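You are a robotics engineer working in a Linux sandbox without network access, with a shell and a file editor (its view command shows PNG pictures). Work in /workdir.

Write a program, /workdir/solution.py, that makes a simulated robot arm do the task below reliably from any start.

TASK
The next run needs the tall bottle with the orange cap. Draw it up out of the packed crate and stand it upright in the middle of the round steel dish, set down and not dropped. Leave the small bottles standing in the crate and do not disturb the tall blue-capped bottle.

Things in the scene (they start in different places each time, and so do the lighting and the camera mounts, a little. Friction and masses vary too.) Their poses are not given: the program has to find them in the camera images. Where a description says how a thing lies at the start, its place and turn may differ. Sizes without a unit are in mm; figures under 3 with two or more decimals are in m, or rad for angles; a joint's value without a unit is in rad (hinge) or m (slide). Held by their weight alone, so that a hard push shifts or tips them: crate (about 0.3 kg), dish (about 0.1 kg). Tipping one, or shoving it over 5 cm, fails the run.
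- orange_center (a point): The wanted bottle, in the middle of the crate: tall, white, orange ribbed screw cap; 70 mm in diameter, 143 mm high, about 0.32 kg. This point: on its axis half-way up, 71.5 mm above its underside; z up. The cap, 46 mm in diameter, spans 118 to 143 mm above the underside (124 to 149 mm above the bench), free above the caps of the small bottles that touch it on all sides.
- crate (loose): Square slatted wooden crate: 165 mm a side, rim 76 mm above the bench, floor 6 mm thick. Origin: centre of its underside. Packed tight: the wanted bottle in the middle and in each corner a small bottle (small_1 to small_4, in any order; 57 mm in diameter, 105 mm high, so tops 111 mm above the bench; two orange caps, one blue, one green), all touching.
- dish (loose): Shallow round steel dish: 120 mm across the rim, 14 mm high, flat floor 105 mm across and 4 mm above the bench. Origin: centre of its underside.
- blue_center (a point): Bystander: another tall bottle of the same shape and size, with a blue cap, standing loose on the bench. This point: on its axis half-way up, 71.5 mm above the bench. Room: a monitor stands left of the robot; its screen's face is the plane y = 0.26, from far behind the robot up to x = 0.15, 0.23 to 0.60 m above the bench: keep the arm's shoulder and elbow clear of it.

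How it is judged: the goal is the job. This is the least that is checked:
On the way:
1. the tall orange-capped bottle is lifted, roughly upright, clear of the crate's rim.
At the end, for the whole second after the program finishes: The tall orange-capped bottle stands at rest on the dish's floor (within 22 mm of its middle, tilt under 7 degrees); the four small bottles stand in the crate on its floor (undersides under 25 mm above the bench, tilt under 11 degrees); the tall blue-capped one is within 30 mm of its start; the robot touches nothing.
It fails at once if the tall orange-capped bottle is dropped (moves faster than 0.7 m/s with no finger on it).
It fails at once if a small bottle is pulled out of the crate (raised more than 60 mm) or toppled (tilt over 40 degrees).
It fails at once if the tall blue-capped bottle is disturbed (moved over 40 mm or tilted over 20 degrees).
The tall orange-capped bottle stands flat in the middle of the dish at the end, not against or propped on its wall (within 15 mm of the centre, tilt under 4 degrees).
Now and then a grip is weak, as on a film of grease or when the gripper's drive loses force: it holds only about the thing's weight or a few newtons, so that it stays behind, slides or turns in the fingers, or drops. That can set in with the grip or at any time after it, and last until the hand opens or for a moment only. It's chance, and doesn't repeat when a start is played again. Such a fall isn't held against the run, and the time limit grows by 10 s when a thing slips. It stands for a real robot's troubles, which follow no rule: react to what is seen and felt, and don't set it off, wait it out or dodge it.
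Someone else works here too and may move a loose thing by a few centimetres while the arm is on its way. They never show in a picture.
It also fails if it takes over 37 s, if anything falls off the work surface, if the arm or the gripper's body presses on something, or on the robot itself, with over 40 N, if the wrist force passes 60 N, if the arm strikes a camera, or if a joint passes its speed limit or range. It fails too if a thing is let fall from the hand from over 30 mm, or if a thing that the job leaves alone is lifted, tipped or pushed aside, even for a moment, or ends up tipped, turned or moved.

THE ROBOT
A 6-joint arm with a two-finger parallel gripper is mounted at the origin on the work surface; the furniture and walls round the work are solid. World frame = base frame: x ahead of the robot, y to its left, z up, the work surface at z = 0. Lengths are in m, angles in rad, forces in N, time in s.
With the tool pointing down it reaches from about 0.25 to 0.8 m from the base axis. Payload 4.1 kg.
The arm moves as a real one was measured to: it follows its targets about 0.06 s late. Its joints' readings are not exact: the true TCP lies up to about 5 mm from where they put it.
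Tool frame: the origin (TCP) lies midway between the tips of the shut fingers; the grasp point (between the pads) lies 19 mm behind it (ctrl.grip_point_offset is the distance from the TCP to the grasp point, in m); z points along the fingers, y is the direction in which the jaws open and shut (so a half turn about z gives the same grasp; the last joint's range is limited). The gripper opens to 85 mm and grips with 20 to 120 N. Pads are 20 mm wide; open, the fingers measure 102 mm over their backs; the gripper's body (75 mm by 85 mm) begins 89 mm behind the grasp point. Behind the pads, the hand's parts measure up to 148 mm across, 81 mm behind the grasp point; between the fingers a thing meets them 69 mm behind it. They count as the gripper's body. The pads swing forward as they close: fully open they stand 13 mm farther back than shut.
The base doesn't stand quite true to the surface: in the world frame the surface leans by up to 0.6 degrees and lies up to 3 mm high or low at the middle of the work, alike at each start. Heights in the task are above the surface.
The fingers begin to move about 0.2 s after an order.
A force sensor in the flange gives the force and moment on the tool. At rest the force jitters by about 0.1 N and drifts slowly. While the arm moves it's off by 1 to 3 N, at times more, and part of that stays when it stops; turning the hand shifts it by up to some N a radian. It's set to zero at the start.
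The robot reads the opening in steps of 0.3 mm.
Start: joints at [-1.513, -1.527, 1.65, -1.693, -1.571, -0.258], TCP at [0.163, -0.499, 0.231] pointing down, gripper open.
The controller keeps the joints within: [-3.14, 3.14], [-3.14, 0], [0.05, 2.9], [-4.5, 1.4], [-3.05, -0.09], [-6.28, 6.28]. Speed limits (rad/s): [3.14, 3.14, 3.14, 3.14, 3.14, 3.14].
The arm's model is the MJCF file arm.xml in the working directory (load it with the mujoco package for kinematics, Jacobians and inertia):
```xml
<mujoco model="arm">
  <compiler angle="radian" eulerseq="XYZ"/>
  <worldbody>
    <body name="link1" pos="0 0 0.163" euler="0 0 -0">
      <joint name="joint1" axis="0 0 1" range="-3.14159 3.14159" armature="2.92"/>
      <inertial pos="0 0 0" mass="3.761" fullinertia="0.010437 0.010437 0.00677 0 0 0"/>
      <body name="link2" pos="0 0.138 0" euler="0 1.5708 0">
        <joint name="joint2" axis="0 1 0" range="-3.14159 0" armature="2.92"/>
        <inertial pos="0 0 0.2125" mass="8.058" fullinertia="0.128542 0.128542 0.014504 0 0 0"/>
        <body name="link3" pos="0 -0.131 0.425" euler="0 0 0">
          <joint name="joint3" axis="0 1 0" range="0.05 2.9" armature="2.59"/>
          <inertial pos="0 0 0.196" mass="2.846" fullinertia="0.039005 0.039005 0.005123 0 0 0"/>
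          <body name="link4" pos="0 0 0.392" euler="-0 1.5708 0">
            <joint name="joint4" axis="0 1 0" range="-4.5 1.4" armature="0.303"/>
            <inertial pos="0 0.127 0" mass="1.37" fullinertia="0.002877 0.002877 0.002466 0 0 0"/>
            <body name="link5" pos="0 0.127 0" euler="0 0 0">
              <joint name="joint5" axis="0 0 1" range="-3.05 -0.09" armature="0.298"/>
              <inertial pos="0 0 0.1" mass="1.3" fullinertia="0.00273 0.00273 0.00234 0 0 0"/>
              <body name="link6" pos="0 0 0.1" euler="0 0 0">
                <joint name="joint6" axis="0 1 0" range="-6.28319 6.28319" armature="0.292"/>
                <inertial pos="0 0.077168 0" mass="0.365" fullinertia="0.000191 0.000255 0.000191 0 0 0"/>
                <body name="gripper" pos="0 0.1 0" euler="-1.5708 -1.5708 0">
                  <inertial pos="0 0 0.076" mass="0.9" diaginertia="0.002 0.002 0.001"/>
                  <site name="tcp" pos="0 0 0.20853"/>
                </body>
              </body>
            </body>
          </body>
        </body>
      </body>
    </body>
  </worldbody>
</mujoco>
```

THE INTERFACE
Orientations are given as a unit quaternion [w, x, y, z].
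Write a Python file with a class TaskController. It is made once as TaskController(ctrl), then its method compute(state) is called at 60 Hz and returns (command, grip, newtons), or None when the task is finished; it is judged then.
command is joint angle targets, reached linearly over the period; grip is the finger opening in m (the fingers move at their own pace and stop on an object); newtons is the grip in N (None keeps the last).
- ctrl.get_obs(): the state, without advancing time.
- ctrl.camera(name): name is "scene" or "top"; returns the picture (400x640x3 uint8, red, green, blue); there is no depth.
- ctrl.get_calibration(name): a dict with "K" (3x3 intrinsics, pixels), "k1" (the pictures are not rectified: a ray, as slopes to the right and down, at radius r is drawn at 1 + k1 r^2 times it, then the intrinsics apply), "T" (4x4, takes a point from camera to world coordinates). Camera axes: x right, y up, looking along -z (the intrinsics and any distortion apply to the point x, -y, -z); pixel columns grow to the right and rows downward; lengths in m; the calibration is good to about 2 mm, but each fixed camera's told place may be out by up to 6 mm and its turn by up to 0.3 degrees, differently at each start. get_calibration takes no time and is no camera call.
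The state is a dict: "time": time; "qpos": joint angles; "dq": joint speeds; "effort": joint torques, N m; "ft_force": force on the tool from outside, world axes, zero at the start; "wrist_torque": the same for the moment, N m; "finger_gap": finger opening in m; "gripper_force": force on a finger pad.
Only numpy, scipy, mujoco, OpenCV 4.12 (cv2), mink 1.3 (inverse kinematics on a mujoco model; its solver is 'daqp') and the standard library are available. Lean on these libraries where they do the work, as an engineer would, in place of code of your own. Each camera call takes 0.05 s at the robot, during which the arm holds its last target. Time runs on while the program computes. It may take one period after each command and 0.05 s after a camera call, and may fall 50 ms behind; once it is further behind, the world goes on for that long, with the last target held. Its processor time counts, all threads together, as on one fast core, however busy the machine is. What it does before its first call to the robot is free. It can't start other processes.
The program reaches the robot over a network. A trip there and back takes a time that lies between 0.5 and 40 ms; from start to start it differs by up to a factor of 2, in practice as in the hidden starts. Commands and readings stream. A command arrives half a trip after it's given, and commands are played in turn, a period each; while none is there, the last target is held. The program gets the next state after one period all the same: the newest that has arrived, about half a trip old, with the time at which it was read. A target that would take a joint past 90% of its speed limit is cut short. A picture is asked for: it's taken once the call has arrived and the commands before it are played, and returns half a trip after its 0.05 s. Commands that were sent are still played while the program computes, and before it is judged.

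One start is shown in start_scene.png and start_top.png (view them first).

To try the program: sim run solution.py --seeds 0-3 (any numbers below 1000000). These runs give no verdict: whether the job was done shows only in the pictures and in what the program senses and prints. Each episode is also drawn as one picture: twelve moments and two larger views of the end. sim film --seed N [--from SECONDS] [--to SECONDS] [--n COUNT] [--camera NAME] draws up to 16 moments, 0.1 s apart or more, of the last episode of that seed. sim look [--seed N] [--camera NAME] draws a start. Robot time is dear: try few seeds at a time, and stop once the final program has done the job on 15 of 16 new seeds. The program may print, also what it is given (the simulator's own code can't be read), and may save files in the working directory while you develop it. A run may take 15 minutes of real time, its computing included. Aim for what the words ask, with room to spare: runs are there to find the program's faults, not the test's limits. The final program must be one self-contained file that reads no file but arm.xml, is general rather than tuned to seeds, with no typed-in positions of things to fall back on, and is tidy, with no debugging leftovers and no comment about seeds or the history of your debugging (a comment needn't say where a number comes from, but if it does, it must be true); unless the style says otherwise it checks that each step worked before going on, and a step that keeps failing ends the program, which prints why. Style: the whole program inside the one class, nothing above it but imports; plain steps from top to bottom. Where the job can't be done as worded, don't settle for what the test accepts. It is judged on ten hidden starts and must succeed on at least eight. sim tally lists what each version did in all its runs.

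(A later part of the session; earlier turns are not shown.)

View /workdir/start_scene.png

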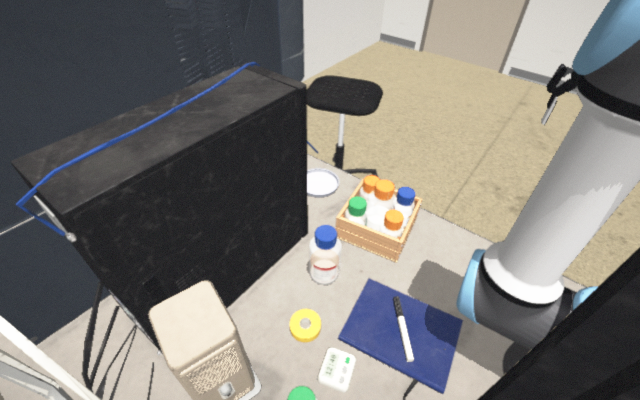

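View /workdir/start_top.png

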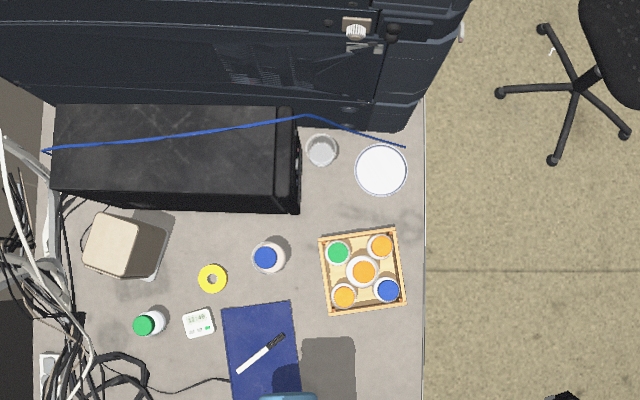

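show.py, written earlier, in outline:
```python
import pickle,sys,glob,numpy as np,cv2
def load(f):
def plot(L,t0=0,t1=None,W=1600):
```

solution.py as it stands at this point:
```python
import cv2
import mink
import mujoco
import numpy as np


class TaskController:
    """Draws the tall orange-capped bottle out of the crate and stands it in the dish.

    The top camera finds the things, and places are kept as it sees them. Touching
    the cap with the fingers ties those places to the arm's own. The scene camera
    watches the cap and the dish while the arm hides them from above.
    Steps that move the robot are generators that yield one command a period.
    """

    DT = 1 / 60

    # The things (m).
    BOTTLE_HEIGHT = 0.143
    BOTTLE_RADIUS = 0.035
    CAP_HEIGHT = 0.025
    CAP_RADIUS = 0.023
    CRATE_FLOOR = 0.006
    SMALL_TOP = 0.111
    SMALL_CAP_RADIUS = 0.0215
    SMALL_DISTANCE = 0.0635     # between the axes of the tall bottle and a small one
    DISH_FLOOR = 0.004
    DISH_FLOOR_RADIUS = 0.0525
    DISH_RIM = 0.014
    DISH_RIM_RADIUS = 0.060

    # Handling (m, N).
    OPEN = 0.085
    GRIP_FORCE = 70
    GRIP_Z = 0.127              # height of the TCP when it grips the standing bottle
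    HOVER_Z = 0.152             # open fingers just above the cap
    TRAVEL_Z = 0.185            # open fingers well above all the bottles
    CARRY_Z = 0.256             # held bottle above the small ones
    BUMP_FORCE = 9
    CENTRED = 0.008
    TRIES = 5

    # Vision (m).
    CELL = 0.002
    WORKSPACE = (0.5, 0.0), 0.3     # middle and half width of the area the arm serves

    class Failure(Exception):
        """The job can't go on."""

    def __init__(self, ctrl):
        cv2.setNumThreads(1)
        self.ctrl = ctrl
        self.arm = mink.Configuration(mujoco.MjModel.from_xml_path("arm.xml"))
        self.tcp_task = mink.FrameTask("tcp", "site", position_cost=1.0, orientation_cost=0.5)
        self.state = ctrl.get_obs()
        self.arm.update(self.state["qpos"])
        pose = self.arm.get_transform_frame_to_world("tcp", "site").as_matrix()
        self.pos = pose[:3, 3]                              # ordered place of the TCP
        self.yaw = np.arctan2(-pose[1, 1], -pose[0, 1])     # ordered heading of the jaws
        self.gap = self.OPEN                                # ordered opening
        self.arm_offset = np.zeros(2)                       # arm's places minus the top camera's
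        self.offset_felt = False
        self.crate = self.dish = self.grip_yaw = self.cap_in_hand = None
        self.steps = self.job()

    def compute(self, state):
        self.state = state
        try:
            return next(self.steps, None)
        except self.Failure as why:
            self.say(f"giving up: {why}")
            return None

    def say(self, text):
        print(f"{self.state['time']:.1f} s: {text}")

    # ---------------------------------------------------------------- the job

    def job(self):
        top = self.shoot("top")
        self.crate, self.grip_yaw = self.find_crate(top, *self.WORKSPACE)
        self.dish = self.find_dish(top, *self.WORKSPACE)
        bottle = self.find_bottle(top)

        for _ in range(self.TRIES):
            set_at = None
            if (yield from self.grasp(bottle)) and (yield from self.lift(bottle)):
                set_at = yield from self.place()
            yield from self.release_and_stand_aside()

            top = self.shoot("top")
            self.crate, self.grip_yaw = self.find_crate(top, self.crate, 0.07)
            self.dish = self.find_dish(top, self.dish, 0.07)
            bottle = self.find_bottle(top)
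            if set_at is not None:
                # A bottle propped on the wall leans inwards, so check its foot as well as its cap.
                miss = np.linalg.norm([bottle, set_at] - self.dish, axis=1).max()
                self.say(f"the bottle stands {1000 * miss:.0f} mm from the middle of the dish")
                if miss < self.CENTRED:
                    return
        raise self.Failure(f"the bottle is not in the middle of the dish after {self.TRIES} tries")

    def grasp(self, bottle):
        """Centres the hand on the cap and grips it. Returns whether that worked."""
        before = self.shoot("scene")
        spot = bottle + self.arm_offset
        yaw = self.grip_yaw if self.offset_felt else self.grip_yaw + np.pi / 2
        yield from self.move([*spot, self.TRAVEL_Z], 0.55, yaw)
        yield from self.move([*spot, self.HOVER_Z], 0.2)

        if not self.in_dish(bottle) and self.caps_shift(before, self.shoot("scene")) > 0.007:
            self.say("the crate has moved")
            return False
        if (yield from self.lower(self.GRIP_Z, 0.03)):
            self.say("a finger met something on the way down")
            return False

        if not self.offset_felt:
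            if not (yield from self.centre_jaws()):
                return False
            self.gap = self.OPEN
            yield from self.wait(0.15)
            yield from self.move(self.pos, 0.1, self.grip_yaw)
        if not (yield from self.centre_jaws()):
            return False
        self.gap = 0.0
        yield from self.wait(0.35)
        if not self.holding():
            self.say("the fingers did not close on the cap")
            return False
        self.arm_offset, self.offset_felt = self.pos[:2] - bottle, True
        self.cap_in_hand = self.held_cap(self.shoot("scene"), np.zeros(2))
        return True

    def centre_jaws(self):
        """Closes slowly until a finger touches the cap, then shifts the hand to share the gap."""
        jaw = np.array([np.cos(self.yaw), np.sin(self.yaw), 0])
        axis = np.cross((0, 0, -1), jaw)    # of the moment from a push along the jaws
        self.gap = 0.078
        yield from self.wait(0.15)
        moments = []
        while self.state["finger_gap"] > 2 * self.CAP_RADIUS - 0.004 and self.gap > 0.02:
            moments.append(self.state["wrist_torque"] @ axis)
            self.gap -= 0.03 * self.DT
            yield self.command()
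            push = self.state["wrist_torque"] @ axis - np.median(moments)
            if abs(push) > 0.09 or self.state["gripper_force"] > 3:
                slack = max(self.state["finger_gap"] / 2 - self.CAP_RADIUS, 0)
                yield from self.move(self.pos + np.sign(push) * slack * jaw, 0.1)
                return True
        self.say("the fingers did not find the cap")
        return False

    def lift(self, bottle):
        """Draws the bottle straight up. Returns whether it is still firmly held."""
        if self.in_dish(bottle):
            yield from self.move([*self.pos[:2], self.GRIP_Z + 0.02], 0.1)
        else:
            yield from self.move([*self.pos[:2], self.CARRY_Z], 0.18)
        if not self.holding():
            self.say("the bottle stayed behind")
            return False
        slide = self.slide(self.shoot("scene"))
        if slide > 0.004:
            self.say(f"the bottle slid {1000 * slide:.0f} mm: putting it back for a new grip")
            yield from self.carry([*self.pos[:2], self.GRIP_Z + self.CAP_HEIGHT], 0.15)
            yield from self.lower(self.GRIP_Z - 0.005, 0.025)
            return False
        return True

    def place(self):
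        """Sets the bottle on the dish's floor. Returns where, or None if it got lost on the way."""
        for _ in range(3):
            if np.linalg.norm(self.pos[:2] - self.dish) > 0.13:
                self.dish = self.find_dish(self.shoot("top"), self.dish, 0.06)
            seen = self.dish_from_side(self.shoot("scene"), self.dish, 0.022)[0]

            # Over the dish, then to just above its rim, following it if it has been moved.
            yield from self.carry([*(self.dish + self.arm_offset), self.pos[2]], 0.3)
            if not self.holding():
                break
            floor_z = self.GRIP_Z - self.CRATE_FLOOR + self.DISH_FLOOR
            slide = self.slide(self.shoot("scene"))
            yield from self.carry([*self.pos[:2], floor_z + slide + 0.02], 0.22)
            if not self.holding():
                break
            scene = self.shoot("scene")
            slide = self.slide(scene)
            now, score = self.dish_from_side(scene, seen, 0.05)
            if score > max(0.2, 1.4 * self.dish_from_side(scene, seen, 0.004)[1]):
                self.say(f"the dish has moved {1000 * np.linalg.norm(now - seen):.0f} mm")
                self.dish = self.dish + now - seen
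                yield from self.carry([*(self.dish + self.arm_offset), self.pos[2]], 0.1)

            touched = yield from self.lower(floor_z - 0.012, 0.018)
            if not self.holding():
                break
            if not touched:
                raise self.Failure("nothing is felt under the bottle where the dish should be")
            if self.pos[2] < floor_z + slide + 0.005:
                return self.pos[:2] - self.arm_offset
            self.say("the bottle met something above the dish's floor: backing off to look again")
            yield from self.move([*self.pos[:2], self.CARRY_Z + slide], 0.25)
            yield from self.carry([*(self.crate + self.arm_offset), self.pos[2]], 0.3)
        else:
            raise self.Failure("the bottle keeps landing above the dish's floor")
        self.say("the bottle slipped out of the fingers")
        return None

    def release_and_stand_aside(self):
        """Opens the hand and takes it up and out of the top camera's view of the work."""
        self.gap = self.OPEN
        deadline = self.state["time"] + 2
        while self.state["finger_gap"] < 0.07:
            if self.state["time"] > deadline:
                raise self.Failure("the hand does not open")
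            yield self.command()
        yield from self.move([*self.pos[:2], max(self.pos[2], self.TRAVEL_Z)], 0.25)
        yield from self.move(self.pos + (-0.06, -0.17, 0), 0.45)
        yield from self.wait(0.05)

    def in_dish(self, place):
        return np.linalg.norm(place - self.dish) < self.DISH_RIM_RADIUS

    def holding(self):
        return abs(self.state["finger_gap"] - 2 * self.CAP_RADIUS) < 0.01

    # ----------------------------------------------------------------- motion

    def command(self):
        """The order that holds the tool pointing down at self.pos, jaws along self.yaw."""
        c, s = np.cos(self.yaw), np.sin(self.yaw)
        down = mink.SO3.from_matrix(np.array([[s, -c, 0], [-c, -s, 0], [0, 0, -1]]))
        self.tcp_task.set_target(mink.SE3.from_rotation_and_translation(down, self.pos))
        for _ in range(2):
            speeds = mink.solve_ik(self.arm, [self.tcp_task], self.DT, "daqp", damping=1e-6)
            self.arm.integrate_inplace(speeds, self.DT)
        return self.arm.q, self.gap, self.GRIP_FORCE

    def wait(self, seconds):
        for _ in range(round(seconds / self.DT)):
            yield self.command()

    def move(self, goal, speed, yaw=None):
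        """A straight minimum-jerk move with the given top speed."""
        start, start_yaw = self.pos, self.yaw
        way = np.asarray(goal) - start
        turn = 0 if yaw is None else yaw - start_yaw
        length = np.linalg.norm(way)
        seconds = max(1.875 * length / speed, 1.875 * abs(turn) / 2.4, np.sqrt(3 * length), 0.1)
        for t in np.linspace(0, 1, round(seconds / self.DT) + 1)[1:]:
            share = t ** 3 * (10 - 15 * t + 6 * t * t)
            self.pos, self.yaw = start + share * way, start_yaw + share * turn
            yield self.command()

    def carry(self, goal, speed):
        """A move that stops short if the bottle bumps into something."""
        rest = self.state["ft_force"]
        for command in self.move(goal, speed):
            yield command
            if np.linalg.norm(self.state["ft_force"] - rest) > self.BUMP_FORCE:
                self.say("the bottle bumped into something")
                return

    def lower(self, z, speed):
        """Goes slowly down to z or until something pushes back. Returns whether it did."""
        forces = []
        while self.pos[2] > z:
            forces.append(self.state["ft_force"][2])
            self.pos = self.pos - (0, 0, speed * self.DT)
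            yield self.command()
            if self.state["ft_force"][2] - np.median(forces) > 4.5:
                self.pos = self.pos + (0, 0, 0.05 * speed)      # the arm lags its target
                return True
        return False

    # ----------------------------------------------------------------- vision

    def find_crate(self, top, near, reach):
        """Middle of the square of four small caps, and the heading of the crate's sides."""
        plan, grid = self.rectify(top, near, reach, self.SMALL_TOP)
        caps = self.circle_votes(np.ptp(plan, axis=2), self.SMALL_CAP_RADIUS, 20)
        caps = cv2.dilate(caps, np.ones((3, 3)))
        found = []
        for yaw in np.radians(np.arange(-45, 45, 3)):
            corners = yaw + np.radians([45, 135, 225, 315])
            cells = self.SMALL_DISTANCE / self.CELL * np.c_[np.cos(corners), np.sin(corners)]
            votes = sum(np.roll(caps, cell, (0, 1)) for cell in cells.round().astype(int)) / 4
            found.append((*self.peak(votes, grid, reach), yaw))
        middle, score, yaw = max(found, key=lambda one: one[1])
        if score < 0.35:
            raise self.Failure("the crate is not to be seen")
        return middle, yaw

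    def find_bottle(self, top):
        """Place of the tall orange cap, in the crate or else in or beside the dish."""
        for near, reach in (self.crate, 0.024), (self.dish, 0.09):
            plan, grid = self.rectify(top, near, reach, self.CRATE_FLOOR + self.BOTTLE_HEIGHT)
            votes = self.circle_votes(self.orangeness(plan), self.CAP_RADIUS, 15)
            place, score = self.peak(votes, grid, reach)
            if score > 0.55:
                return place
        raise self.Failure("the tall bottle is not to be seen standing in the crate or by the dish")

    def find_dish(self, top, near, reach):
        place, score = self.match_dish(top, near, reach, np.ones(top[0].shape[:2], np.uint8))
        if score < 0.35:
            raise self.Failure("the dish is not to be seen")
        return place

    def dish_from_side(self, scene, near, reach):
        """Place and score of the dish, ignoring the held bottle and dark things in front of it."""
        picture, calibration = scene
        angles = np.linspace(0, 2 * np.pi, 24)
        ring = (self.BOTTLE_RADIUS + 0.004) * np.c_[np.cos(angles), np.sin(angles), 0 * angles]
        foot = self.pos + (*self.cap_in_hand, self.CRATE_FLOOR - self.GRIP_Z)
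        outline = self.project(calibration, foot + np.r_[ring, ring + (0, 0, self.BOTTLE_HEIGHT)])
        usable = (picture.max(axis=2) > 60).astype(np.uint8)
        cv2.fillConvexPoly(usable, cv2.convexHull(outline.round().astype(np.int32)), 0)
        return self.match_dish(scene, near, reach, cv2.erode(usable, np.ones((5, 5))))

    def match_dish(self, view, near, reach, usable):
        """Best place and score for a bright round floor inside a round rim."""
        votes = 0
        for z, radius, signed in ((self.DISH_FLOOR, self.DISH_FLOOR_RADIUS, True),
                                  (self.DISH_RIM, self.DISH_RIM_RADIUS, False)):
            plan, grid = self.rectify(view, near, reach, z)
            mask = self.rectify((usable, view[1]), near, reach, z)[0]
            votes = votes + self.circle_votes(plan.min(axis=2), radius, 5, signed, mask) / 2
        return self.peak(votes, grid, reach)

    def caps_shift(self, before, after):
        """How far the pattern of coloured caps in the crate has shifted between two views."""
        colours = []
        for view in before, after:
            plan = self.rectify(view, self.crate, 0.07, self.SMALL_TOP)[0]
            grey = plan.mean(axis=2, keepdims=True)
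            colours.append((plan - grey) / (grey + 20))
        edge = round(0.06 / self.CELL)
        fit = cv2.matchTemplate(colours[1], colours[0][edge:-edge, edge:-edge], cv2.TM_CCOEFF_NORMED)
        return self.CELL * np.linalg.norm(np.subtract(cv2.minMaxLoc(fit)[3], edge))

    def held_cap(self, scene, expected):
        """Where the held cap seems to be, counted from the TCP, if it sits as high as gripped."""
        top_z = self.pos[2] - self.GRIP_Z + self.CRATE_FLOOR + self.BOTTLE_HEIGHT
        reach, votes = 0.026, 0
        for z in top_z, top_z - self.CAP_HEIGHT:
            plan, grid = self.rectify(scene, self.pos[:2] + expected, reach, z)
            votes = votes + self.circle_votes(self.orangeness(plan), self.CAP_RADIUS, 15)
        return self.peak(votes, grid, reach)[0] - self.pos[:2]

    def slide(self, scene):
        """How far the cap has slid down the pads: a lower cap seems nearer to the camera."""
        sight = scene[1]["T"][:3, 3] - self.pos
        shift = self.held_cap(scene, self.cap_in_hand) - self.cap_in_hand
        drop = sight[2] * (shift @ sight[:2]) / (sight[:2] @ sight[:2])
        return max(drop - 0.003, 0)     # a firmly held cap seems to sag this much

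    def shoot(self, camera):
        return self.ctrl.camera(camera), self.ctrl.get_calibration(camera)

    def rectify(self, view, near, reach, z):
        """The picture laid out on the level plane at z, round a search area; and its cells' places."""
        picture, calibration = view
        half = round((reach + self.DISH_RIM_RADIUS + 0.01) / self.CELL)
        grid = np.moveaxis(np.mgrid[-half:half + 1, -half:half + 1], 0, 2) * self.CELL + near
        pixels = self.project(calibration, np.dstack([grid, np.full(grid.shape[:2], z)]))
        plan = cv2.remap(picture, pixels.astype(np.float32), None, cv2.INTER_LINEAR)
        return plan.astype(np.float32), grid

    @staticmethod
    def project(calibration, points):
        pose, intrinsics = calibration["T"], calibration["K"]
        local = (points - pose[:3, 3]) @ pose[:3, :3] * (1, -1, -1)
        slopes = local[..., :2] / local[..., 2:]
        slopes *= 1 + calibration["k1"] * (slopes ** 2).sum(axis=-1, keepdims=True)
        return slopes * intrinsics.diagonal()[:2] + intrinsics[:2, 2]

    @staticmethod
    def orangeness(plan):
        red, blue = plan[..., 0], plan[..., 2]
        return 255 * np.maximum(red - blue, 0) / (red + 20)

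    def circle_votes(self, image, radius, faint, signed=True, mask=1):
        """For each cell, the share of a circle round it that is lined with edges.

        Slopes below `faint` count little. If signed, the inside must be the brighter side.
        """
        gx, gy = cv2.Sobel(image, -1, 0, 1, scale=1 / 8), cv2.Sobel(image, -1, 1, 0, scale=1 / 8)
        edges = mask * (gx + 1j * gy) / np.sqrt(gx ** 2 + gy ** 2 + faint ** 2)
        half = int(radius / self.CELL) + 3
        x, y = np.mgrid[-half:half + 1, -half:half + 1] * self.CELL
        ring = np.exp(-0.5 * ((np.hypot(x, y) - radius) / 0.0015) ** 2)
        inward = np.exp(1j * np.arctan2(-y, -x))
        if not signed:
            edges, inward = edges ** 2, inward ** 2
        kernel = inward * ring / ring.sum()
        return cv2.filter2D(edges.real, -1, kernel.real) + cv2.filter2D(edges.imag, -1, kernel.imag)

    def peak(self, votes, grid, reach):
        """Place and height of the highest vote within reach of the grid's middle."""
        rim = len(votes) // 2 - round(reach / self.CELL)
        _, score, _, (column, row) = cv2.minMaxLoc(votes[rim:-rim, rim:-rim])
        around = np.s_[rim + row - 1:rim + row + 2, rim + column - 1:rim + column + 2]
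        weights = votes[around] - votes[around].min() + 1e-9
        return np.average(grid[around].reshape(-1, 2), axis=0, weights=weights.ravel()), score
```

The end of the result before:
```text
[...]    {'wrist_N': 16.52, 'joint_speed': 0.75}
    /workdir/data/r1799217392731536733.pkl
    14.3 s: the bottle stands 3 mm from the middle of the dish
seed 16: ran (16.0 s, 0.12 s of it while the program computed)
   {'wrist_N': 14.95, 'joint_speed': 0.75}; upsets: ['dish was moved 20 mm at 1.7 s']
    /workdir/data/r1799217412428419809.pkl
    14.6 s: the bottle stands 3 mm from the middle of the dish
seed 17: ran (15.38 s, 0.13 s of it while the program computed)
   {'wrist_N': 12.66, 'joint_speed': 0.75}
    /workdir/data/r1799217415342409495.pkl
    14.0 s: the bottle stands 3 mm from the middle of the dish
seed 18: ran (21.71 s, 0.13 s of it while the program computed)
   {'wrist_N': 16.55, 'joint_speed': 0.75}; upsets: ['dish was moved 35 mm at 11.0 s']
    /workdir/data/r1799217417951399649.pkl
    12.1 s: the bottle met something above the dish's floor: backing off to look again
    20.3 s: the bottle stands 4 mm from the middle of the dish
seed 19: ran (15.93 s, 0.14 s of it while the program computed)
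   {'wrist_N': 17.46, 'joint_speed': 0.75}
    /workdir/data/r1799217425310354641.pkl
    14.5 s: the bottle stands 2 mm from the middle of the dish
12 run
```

```bash
cd /workdir; cat > t4.py <<'E'
from show import *; from solution import TaskController as T
np.set_printoptions(precision=1,suppress=True,linewidth=200)
s=T.__new__(T)
for f in sorted(glob.glob('data/r*')):
  L,P=load(f)
  if [p[1][0] for p in P[:9]]!=list('tsssstsss'): print(f,'skip');continue
  s.crate,y=s.find_crate(P[0][2],*s.WORKSPACE);s.dish=s.find_dish(P[0][2],*s.WORKSPACE);b=s.find_bottle(P[0][2])
  s.pos=P[3][3];off=s.pos[:2]-b;s.cap_in_hand=s.held_cap(P[3][2],np.zeros(2));sl=[]
  for k in(4,7,8): s.pos=P[k][3];sl.append(s.slide(P[k][2])*1e3)
  d=s.find_dish(P[5][2],s.dish,.06);s.pos=P[6][3];seen,q=s.dish_from_side(P[6][2],d,.022);s.pos=P[8][3];r=s.dish_from_side(P[8][2],seen,.05);q0=s.dish_from_side(P[8][2],seen,.004)[1]
  s.dish=s.find_dish(P[-1][2],d,.07);e=s.find_bottle(P[-1][2]);c2,y2=s.find_crate(P[-1][2],s.crate,.07)
  i=np.where(L['gap']==0)[0][-1]
  print(f[-13:-4],'off',off*1e3,'slide',np.array(sl),'side',(seen-d)*1e3,'%.2f %.2f %.2f'%(q,r[1],q0),(r[0]-seen)*1e3,'true',(s.dish-d)*1e3,'miss',(e-s.dish)*1e3,'crate',(c2-s.crate)*1e3,'z %.4f'%L['pos'][i,2])
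E
python t4.py; python show.py 951399649; ls pics | grep film | tail -14
```

View /workdir/a.png

View /workdir/b.png

```text
993465125 off [-4.8 -5.2] slide [0.  0.  0.8] side [-11.5  -0.3] 0.45 0.42 0.08 [-19.5 -10.2] true [-18.3 -10.6] miss [-2.2  1.4] crate [0.5 0.2] z 0.1237
996451985 off [ 1.9 -0.8] slide [3.  2.2 3.2] side [ 8.5 -2.3] 0.67 0.36 0.24 [ 6.6 12. ] true [ 9.6 12.5] miss [-5.6 -0.5] crate [0.3 0.7] z 0.1274
220564572 off [ 8.7 -1.5] slide [0.  0.2 0. ] side [ 4.5 -0.4] 0.47 0.26 0.26 [-0.7  0.1] true [ 0.6 -0. ] miss [-3.6  0.6] crate [-0.5  0.2] z 0.1242
255456880 off [ 1.3 -4.7] slide [0. 0. 0.] side [ 0.2 -3.5] 0.45 0.29 0.29 [ 0.1 -0.5] true [ 0.2 -0.4] miss [-2.4  1.6] crate [0.6 0.4] z 0.1234
634559467 off [ 1.5 -6.8] slide [0.  0.6 1.3] side [-0.8 -8. ] 0.40 0.30 0.30 [0.2 0.1] true [-0.  0.] miss [-2.3 -1.4] crate [0.2 0.4] z 0.1240
199941624 off [-1.6 -4.2] slide [0. 0. 0.] side [-4.4 -5.5] 0.50 0.29 0.29 [-1.6 -0.3] true [ 0.3 -0.2] miss [-1.7  1.5] crate [-1.3  0.3] z 0.1240
510385905 off [ 2.9 -8.2] slide [0. 1. 2.] side [ 2.1 -1.8] 0.41 0.21 0.21 [ 0.1 -1.7] true [-0.1 -0. ] miss [-2.6  1.8] crate [0.6 0.4] z 0.1247
731536733 off [ 1.6 -4.9] slide [0.  0.3 0.8] side [-3.4 -2.3] 0.70 0.48 0.48 [ 1.5 -0.3] true [ 0.  -0.6] miss [-2.   2.2] crate [0.7 0.3] z 0.1240
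428419809 off [4.3 1.9] slide [0.3 1.6 1.9] side [ 0.1 11.9] 0.62 0.36 0.36 [0.1 0.4] true [ 0.6 -0.5] miss [-2.3  1.5] crate [0.8 1.9] z 0.1238
342409495 off [ 6.1 -5.4] slide [0.  0.  0.7] side [10.5 -2.4] 0.45 0.29 0.29 [0.1 0.5] true [0.5 0. ] miss [-2.8  0. ] crate [0.5 0.7] z 0.1243
951399649 off [-1. -8.] slide [0.  0.  0.3] side [-4.  -5.7] 0.45 0.07 0.02 [22.3  9.9] true [30.4 16.4] miss [-3.8 -0.3] crate [0.6 0.4] z 0.1241
310354641 off [-2.5 -9.2] slide [0.  0.  1.2] side [-6.6 -6.3] 0.55 0.36 0.36 [ 0.3 -1.5] true [-0.2  0.1] miss [-2.4  0.4] crate [ 0.3 -0.3] z 0.1237
film_26_12.png
film_26_13.png
film_26_14.png
film_26_15.png
film_26_16.png
film_26_17.png
film_26_18.png
film_26_19.png
film_26_8.png
film_26_9.png
film_6_0.png
film_6_1.png
film_6_2.png
film_6_3.png
```

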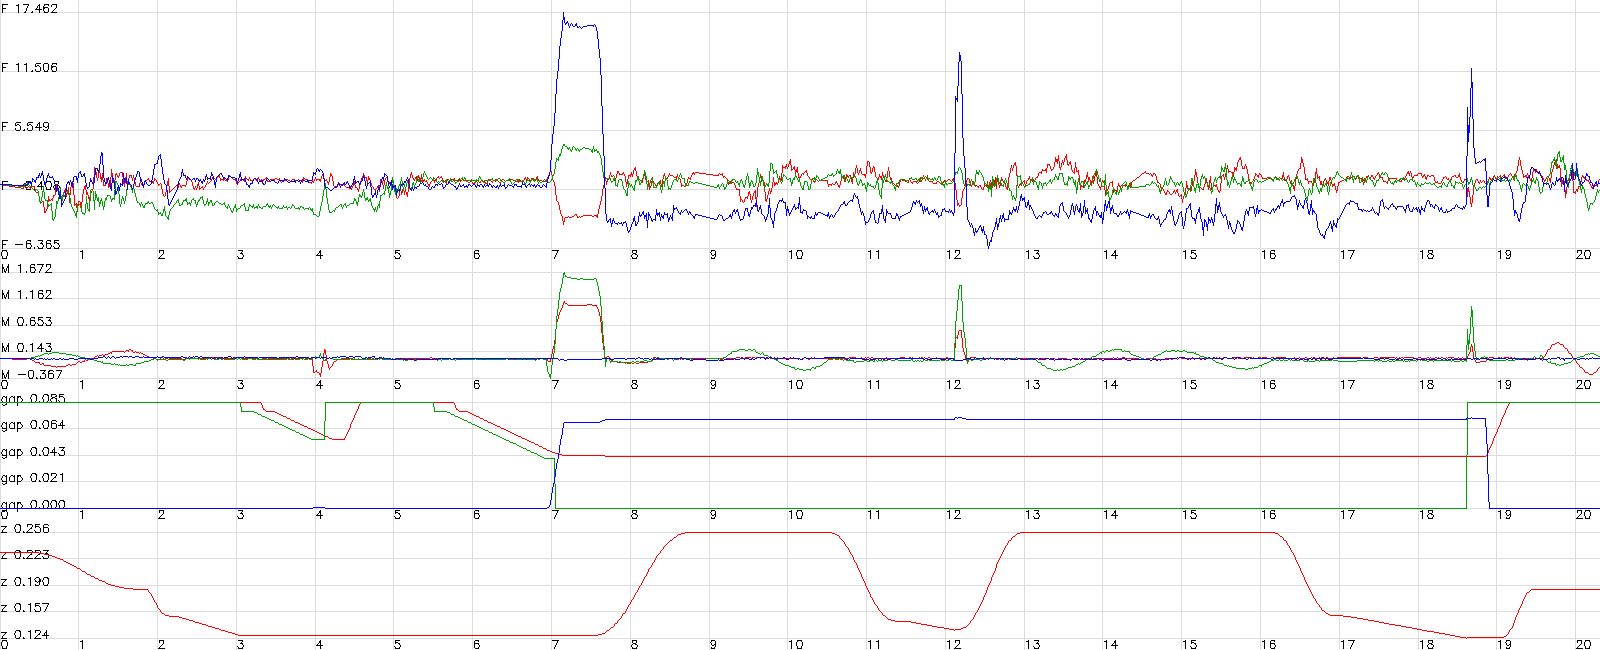

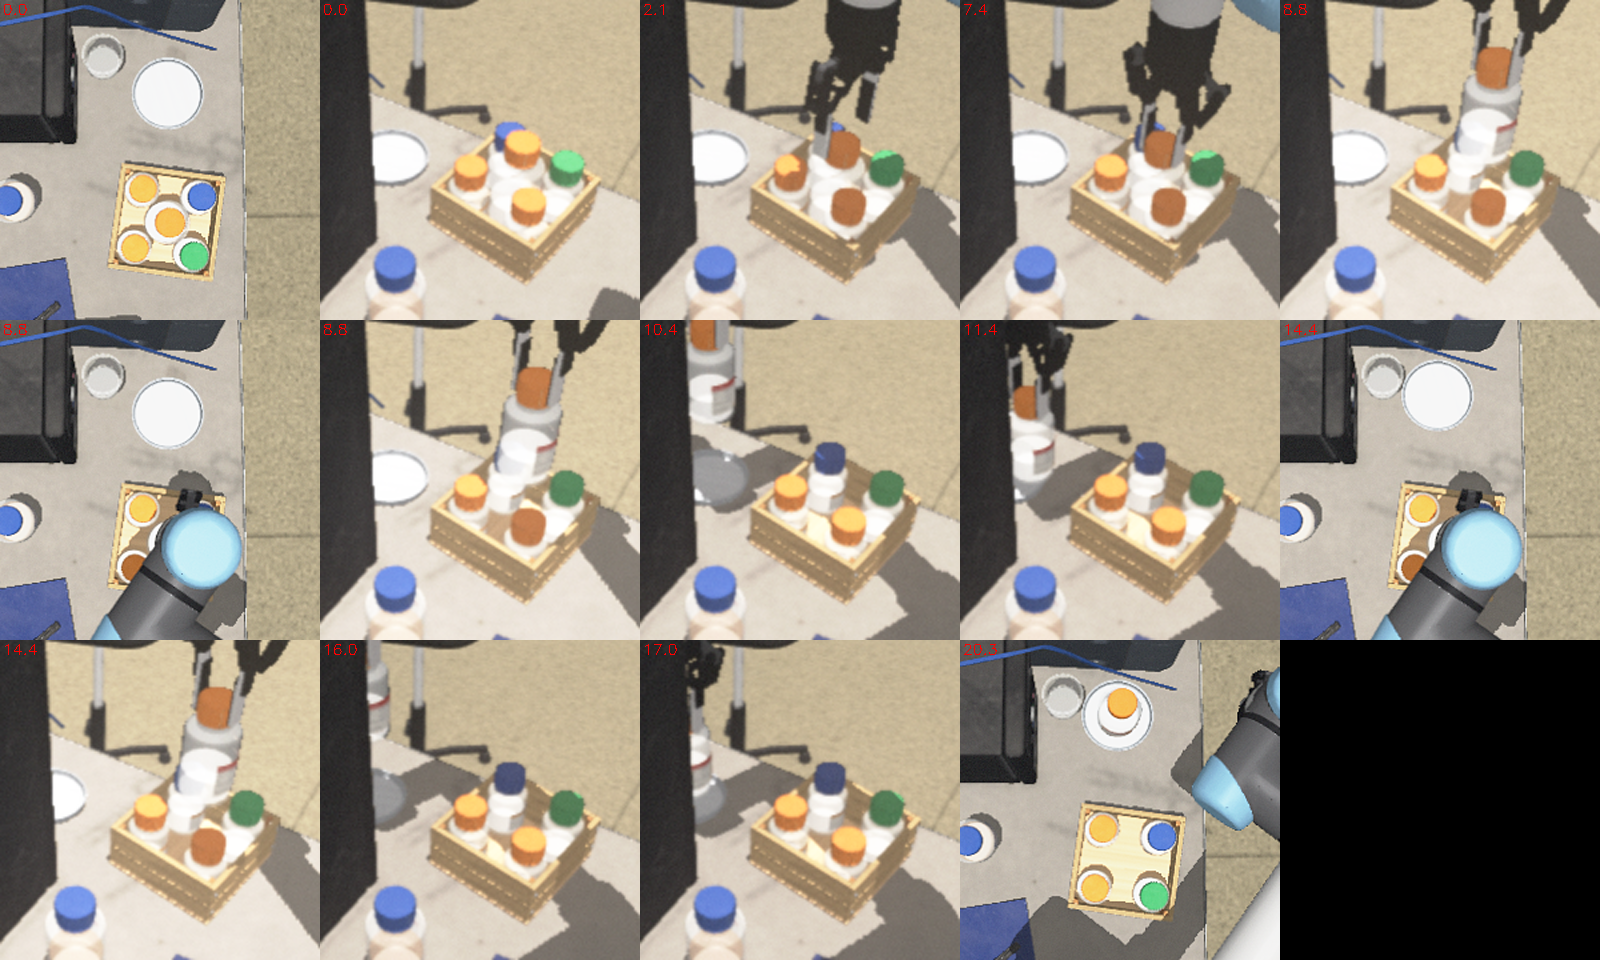

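```bash
cd /workdir; python show.py 996451985; cat > t5.py <<'E'
from show import *; from solution import TaskController as T
np.set_printoptions(precision=1,suppress=True,linewidth=200)
s=T.__new__(T);op=T.peak;sc=[]
def pk(*a):
    r=op(s,*a);sc.append(r[1]);return r
s.peak=pk
for f in sorted(glob.glob('data/r*')):
  L,P=load(f);o=[]
  for p in P[3:]:
    if p[1]=='scene': s.pos=p[3];h=s.held_cap(p[2],np.zeros(2));o.append('%s %.2f'%(h*1e3,sc[-1]/2))
  print(f[-13:-4],*o)
E
python t5.py
```

View /workdir/a.png

View /workdir/b.png

```text
993465125 [-3.7  6.2] 0.54 [-5.4  9.8] 0.57 [-5.3  9.7] 0.57 [-4.3 11.7] 0.52 [-5.5 11.7] 0.53
996451985 [ 5.8 -1.7] 0.53 [2.3 6. ] 0.55 [2.2 6.1] 0.54 [1.6 6.4] 0.49 [1.5 5.8] 0.49
220564572 [-2.   2.6] 0.45 [-3.6  4.2] 0.44 [-3.6  4.3] 0.45 [-4.7  6.2] 0.40 [ 2.4 10.3] 0.44
255456880 [0.6 4.1] 0.52 [-0.4  5.7] 0.51 [-0.5  5.7] 0.50 [0.1 6.4] 0.46 [-0.2  8.2] 0.47
634559467 [0.6 1.9] 0.49 [-1.6  3.3] 0.48 [-1.7  3.3] 0.47 [ 4.6 12. ] 0.24 [ 4.7 11.8] 0.28
199941624 [-2.3  1.8] 0.48 [-3.4  3.8] 0.52 [-3.5  3.7] 0.52 [-3.4  4. ] 0.45 [-4.3  3.9] 0.46
510385905 [0.2 5.8] 0.54 [-1.8  9.7] 0.56 [-2.   9.7] 0.57 [-1.7 13.4] 0.38 [-1.5 13.6] 0.40
731536733 [-4.4  3.8] 0.42 [-6.6  7.7] 0.47 [-7.3  7.9] 0.46 [-9.5  8. ] 0.40 [-7.9  6.4] 0.40
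428419809 [-0.1 10.2] 0.43 [-2.5 13.9] 0.47 [-2.6 14. ] 0.47 [-6.  15.5] 0.42 [-5.9 14.2] 0.42
342409495 [6.  4.5] 0.45 [5.3 6.3] 0.48 [5.3 6.2] 0.49 [5.7 9.8] 0.47 [ 5.8 10.4] 0.45
951399649 [-0.2  6.6] 0.48 [-3.7  8.4] 0.46 [-3.8  8.4] 0.46 [ 0.1 13.6] 0.40 [-5.6  8. ] 0.39 [-3.8  8.4] 0.45 [-7.5 23.5] 0.09 [-7.3 26.1] 0.08
310354641 [-2.   3.5] 0.40 [-3.4  6.1] 0.43 [-3.4  6. ] 0.43 [-4.3  8.2] 0.36 [-5.8  7.8] 0.37
```

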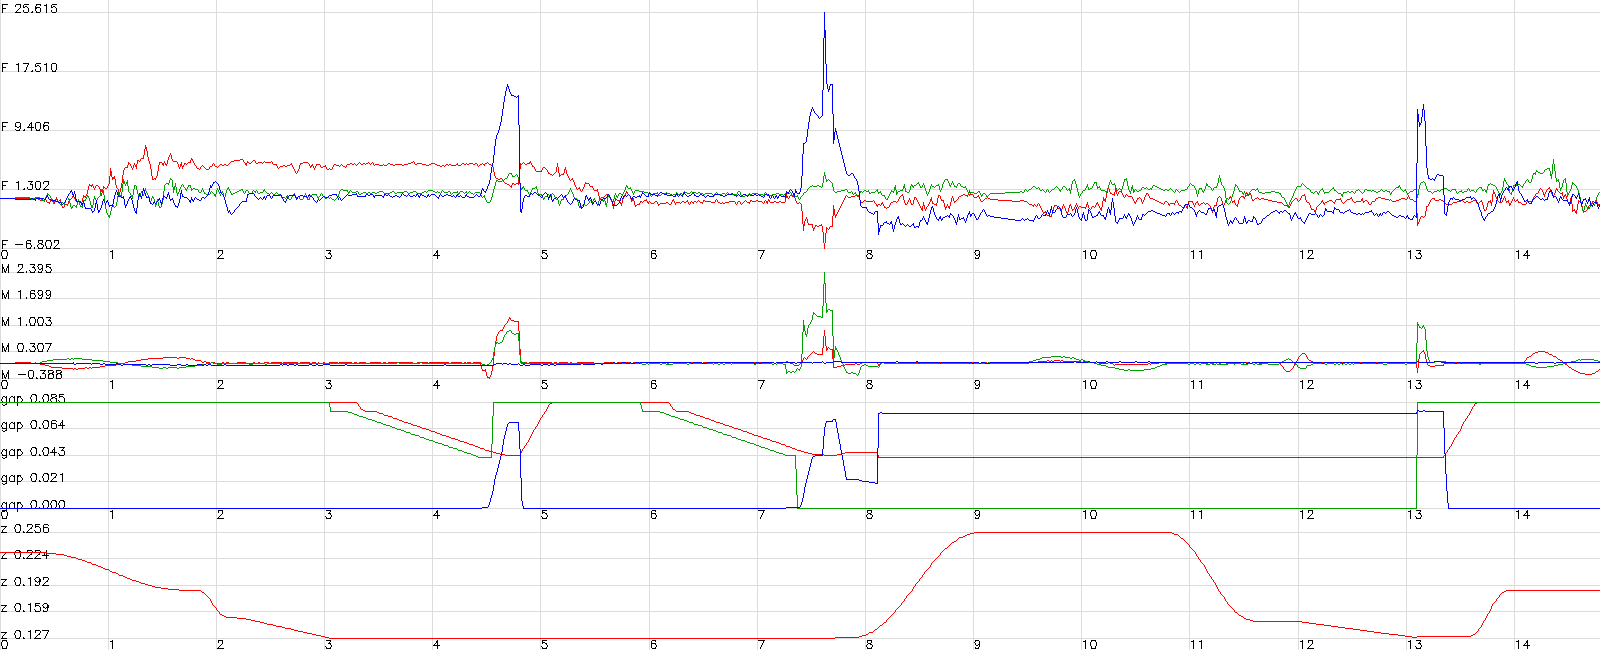

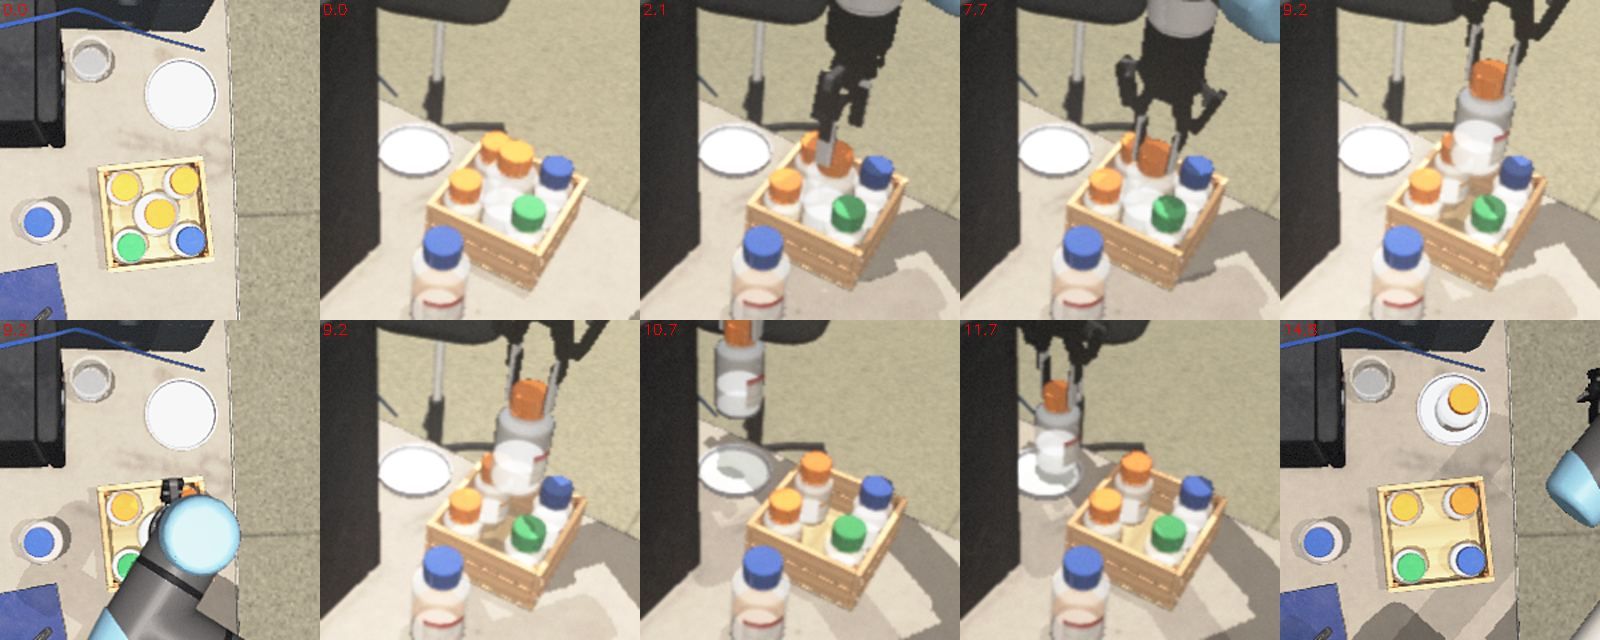

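```bash
cd /workdir; python - <<'E'
from show import *
for f in sorted(glob.glob('*/r1*')):
  L,P=load(f);g=L['gripper_force'][L['gap']==0]
  if len(g)>30 and g[25:].min()<55: print(f,g[25:].min())
s=open('solution.py').read()
def R(a,b):
    global s
    assert a in s,a
    s=s.replace(a,b)
def B(a,b,c): R(s[s.index(a):s.index(b)],c)
R('''        yield from self.wait(0.35)
        if not self.holding():
            self.say("the fingers did not close on the cap")''','''        yield from self.wait(0.45)
        if not self.gripping_firmly():
            self.say("the fingers did not close firmly on the cap")''')
R('''self.held_cap(self.shoot("scene"), np.zeros(2))
''','''self.held_cap(self.shoot("scene"), np.zeros(2))[0]
        self.slide = 0.0
''')
R('''        self.crate = self.dish = self.grip_yaw = self.cap_in_hand = None
''','''        self.crate = self.dish = self.grip_yaw = None
        self.cap_in_hand = None                             # the cap as seen when just gripped
        self.slide = 0.0                                    # how far it has slid down since
''')
B("    def centre_jaws","    def release_and",'''    def centre_jaws(self):
        """Closes slowly until a finger touches the cap, then shifts the hand to share the gap."""
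        jaw = np.array([np.cos(self.yaw), np.sin(self.yaw), 0])
        axis = np.cross((0, 0, -1), jaw)    # of the moment from a push along the jaws
        self.gap = 0.078
        yield from self.wait(0.15)
        moments = []
        for _ in range(round(1.7 / self.DT)):
            moments.append(self.state["wrist_torque"] @ axis)
            self.gap = max(self.gap - 0.03 * self.DT, 2 * self.CAP_RADIUS - 0.001)
            yield self.command()
            push = self.state["wrist_torque"] @ axis - np.median(moments)
            if abs(push) > 0.09 or self.state["gripper_force"] > 3:
                slack = max(self.state["finger_gap"] / 2 - self.CAP_RADIUS, 0)
                yield from self.move(self.pos + np.sign(push) * slack * jaw, 0.1)
                return True
        self.say("the fingers did not find the cap")
        return False

    def lift(self, bottle):
        """Draws the bottle straight up, or puts it back if the grip gives. Returns whether it is up."""
        height = self.GRIP_Z + self.RIM_CLEARANCE if self.in_dish(bottle) else self.CARRY_Z
        for command in self.move([*self.pos[:2], height], 0.18):
            yield command
            if not self.gripping_firmly():
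                self.say("the grip gave way during the lift")
                break
        else:
            self.watch_slide(self.shoot("scene"))
            if self.slide < 0.005:
                return True
            self.say(f"the bottle slid {1000 * self.slide:.0f} mm during the lift")
        yield from self.carry([*self.pos[:2], min(self.pos[2], self.GRIP_Z + self.CAP_HEIGHT)], 0.2)
        if self.holding():
            yield from self.lower(self.GRIP_Z, 0.025)
        return False

    def place(self):
        """Sets the bottle down in the dish. Returns where, or None if it got lost on the way."""
        yield from self.bring_to_dish()
        if self.holding() and self.pos[2] > self.SET_DOWN_Z + self.slide + 0.005:
            self.say("the bottle met something above the dish's floor: backing off to look again")
            yield from self.move([*self.pos[:2], self.CARRY_Z], 0.2)
            yield from self.carry([*(self.crate + self.arm_offset), self.CARRY_Z], 0.3)
            yield from self.bring_to_dish()
        if not self.holding():
            self.say("the bottle slipped out of the fingers")
            return None
        return self.pos[:2] - self.arm_offset

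    def bring_to_dish(self):
        """Carries the bottle over the dish, following it if it is moved, and down to a touch."""
        if np.linalg.norm(self.pos[:2] - self.arm_offset - self.crate) < self.BOTTLE_RADIUS:
            self.dish = self.find_dish(self.shoot("top"), self.dish, 0.05)
        before, score_before = self.dish_from_side(self.shoot("scene"), self.dish, 0.022)

        yield from self.carry([*(self.dish + self.arm_offset), self.pos[2]], 0.3)
        self.watch_slide(self.shoot("scene"))
        low = self.SET_DOWN_Z + self.slide + self.RIM_CLEARANCE
        yield from self.carry([*self.pos[:2], low], 0.22)
        if not self.holding():
            return

        scene = self.shoot("scene")
        self.watch_slide(scene)
        now, score = self.dish_from_side(scene, before, 0.05)
        score_unmoved = self.dish_from_side(scene, before, 0.004)[1]
        if min(score, score_before) > 0.2 and score > 1.4 * score_unmoved:
            self.say(f"the dish has moved {1000 * np.linalg.norm(now - before):.0f} mm")
            self.dish = self.dish + now - before
            yield from self.carry([*(self.dish + self.arm_offset), self.pos[2]], 0.1)
        if self.holding():
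            yield from self.lower(self.SET_DOWN_Z - 0.006, 0.018)

''')
R('''< 0.01

''','''< 0.01

    def gripping_firmly(self):
        return self.holding() and self.state["gripper_force"] > 0.5 * self.GRIP_FORCE

''')
B("    def carry","    def lower",'''    def carry(self, goal, speed):
        """A move that stops short if the bottle is lost or bumps into something."""
        rest = self.state["ft_force"]
        if not self.holding():
            return
        for command in self.move(goal, speed):
            yield command
            if not self.holding():
                return
            if np.linalg.norm(self.state["ft_force"] - rest) > self.BUMP_FORCE:
                self.say("the bottle bumped into something")
                return

''')
B("    def held_cap","    def shoot",'''    def held_cap(self, scene, expected):
        """Place (from the TCP) and score of the held cap, taking it to sit as high as gripped."""
        top_z = self.pos[2] - self.GRIP_Z + self.CRATE_FLOOR + self.BOTTLE_HEIGHT
        reach, votes = 0.026, 0
        for z in top_z, top_z - self.CAP_HEIGHT:
            plan, grid = self.rectify(scene, self.pos[:2] + expected, reach, z)
            votes = votes + self.circle_votes(self.orangeness(plan), self.CAP_RADIUS, 15) / 2
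        place, score = self.peak(votes, grid, reach)
        return place - self.pos[:2], score

    def watch_slide(self, scene):
        """Updates self.slide if the cap is in sight: a lower cap seems nearer to the camera."""
        place, score = self.held_cap(scene, self.cap_in_hand)
        if score > 0.25:
            sight = scene[1]["T"][:3, 3] - self.pos
            drop = sight[2] * ((place - self.cap_in_hand) @ sight[:2]) / (sight[:2] @ sight[:2])
            self.slide = max(drop - 0.003, 0)       # even a firmly held cap seems to sag a little

''')
R('''    HOVER_Z =''','''    SET_DOWN_Z = GRIP_Z - CRATE_FLOOR + DISH_FLOOR
    RIM_CLEARANCE = 0.02        # of the bottle's foot over the dish's floor, to pass the rim
    HOVER_Z =''')
R("when it grips the standing bottle","when it grips the bottle in the crate")
R("score > 0.55","score > 0.62")
open('solution.py','w').write(s)
E
cat > inj.py <<'E'

_B2=TaskController
class TaskController(_B2):
    _t0=None
    def compute(s,st):
        r=super().compute(st)
        if r is None: return r
        if s._t0 is None and s.cap_in_hand is not None: s._t0=st['time']
        if s._t0 is not None and AT<st['time']-s._t0<AT+DUR: return r[0],0.0475,r[2]
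        return r
E
mv data/r* old
i=0; for c in "0.3 0.2" "1.3 0.2" "3.1 0.2" "3.6 0.2"; do set -- $c; i=$((i+1)); (cat solution.py logtail.py; sed "s/AT/$1/g;s/DUR/$2/" inj.py) > inj$i.py; echo "== $c"; sim run inj$i.py --seeds 2$i | sed 's/peaks (.*limit)://'; done
```

```text
data/r1799217362996451985.pkl 19.685431122779846
old/r1799215027365639659.pkl 0.0
old/r1799215027365642649.pkl 0.0
old/r1799215027367307969.pkl 0.0
old/r1799215027385062838.pkl 0.0
== 0.3 0.2
seed 21: ran (22.55 s, 0.13 s of it while the program computed)
   {'wrist_N': 49.99, 'joint_speed': 0.75}
  printed:
    /workdir/data/r1799218259323204520.pkl
    8.1 s: the grip gave way during the lift
    21.1 s: the bottle stands 2 mm from the middle of the dish
seed 21 drawn, picture: /workdir/pics/film_27_21.png
1 run
== 1.3 0.2
seed 22: ran (24.12 s, 0.12 s of it while the program computed)
   {'wrist_N': 17.26, 'joint_speed': 0.75}
  printed:
    /workdir/data/r1799218296273575117.pkl
    9.8 s: the bottle slipped out of the fingers
    22.7 s: the bottle stands 2 mm from the middle of the dish
seed 22 drawn, picture: /workdir/pics/film_28_22.png
1 run
== 3.1 0.2
seed 23: ran (22.15 s, 0.12 s of it while the program computed)
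   {'wrist_N': 15.67, 'joint_speed': 0.75}; upsets: ['dish was moved 27 mm at 1.5 s']
  printed:
    /workdir/data/r1799218341214527349.pkl
    11.6 s: the bottle slipped out of the fingers
    20.8 s: the bottle stands 1 mm from the middle of the dish
seed 23 drawn, picture: /workdir/pics/film_29_23.png
1 run
== 3.6 0.2
seed 24: ran (23.0 s, 0.13 s of it while the program computed)
   {'wrist_N': 21.7, 'joint_speed': 0.75}; upsets: ['dish was moved 35 mm at 2.1 s']
  printed:
    /workdir/data/r1799218379274776490.pkl
    11.2 s: the bottle met something above the dish's floor: backing off to look again
    12.3 s: the bottle slipped out of the fingers
    21.6 s: the bottle stands 2 mm from the middle of the dish
seed 24 drawn, picture: /workdir/pics/film_30_24.png
1 run
```

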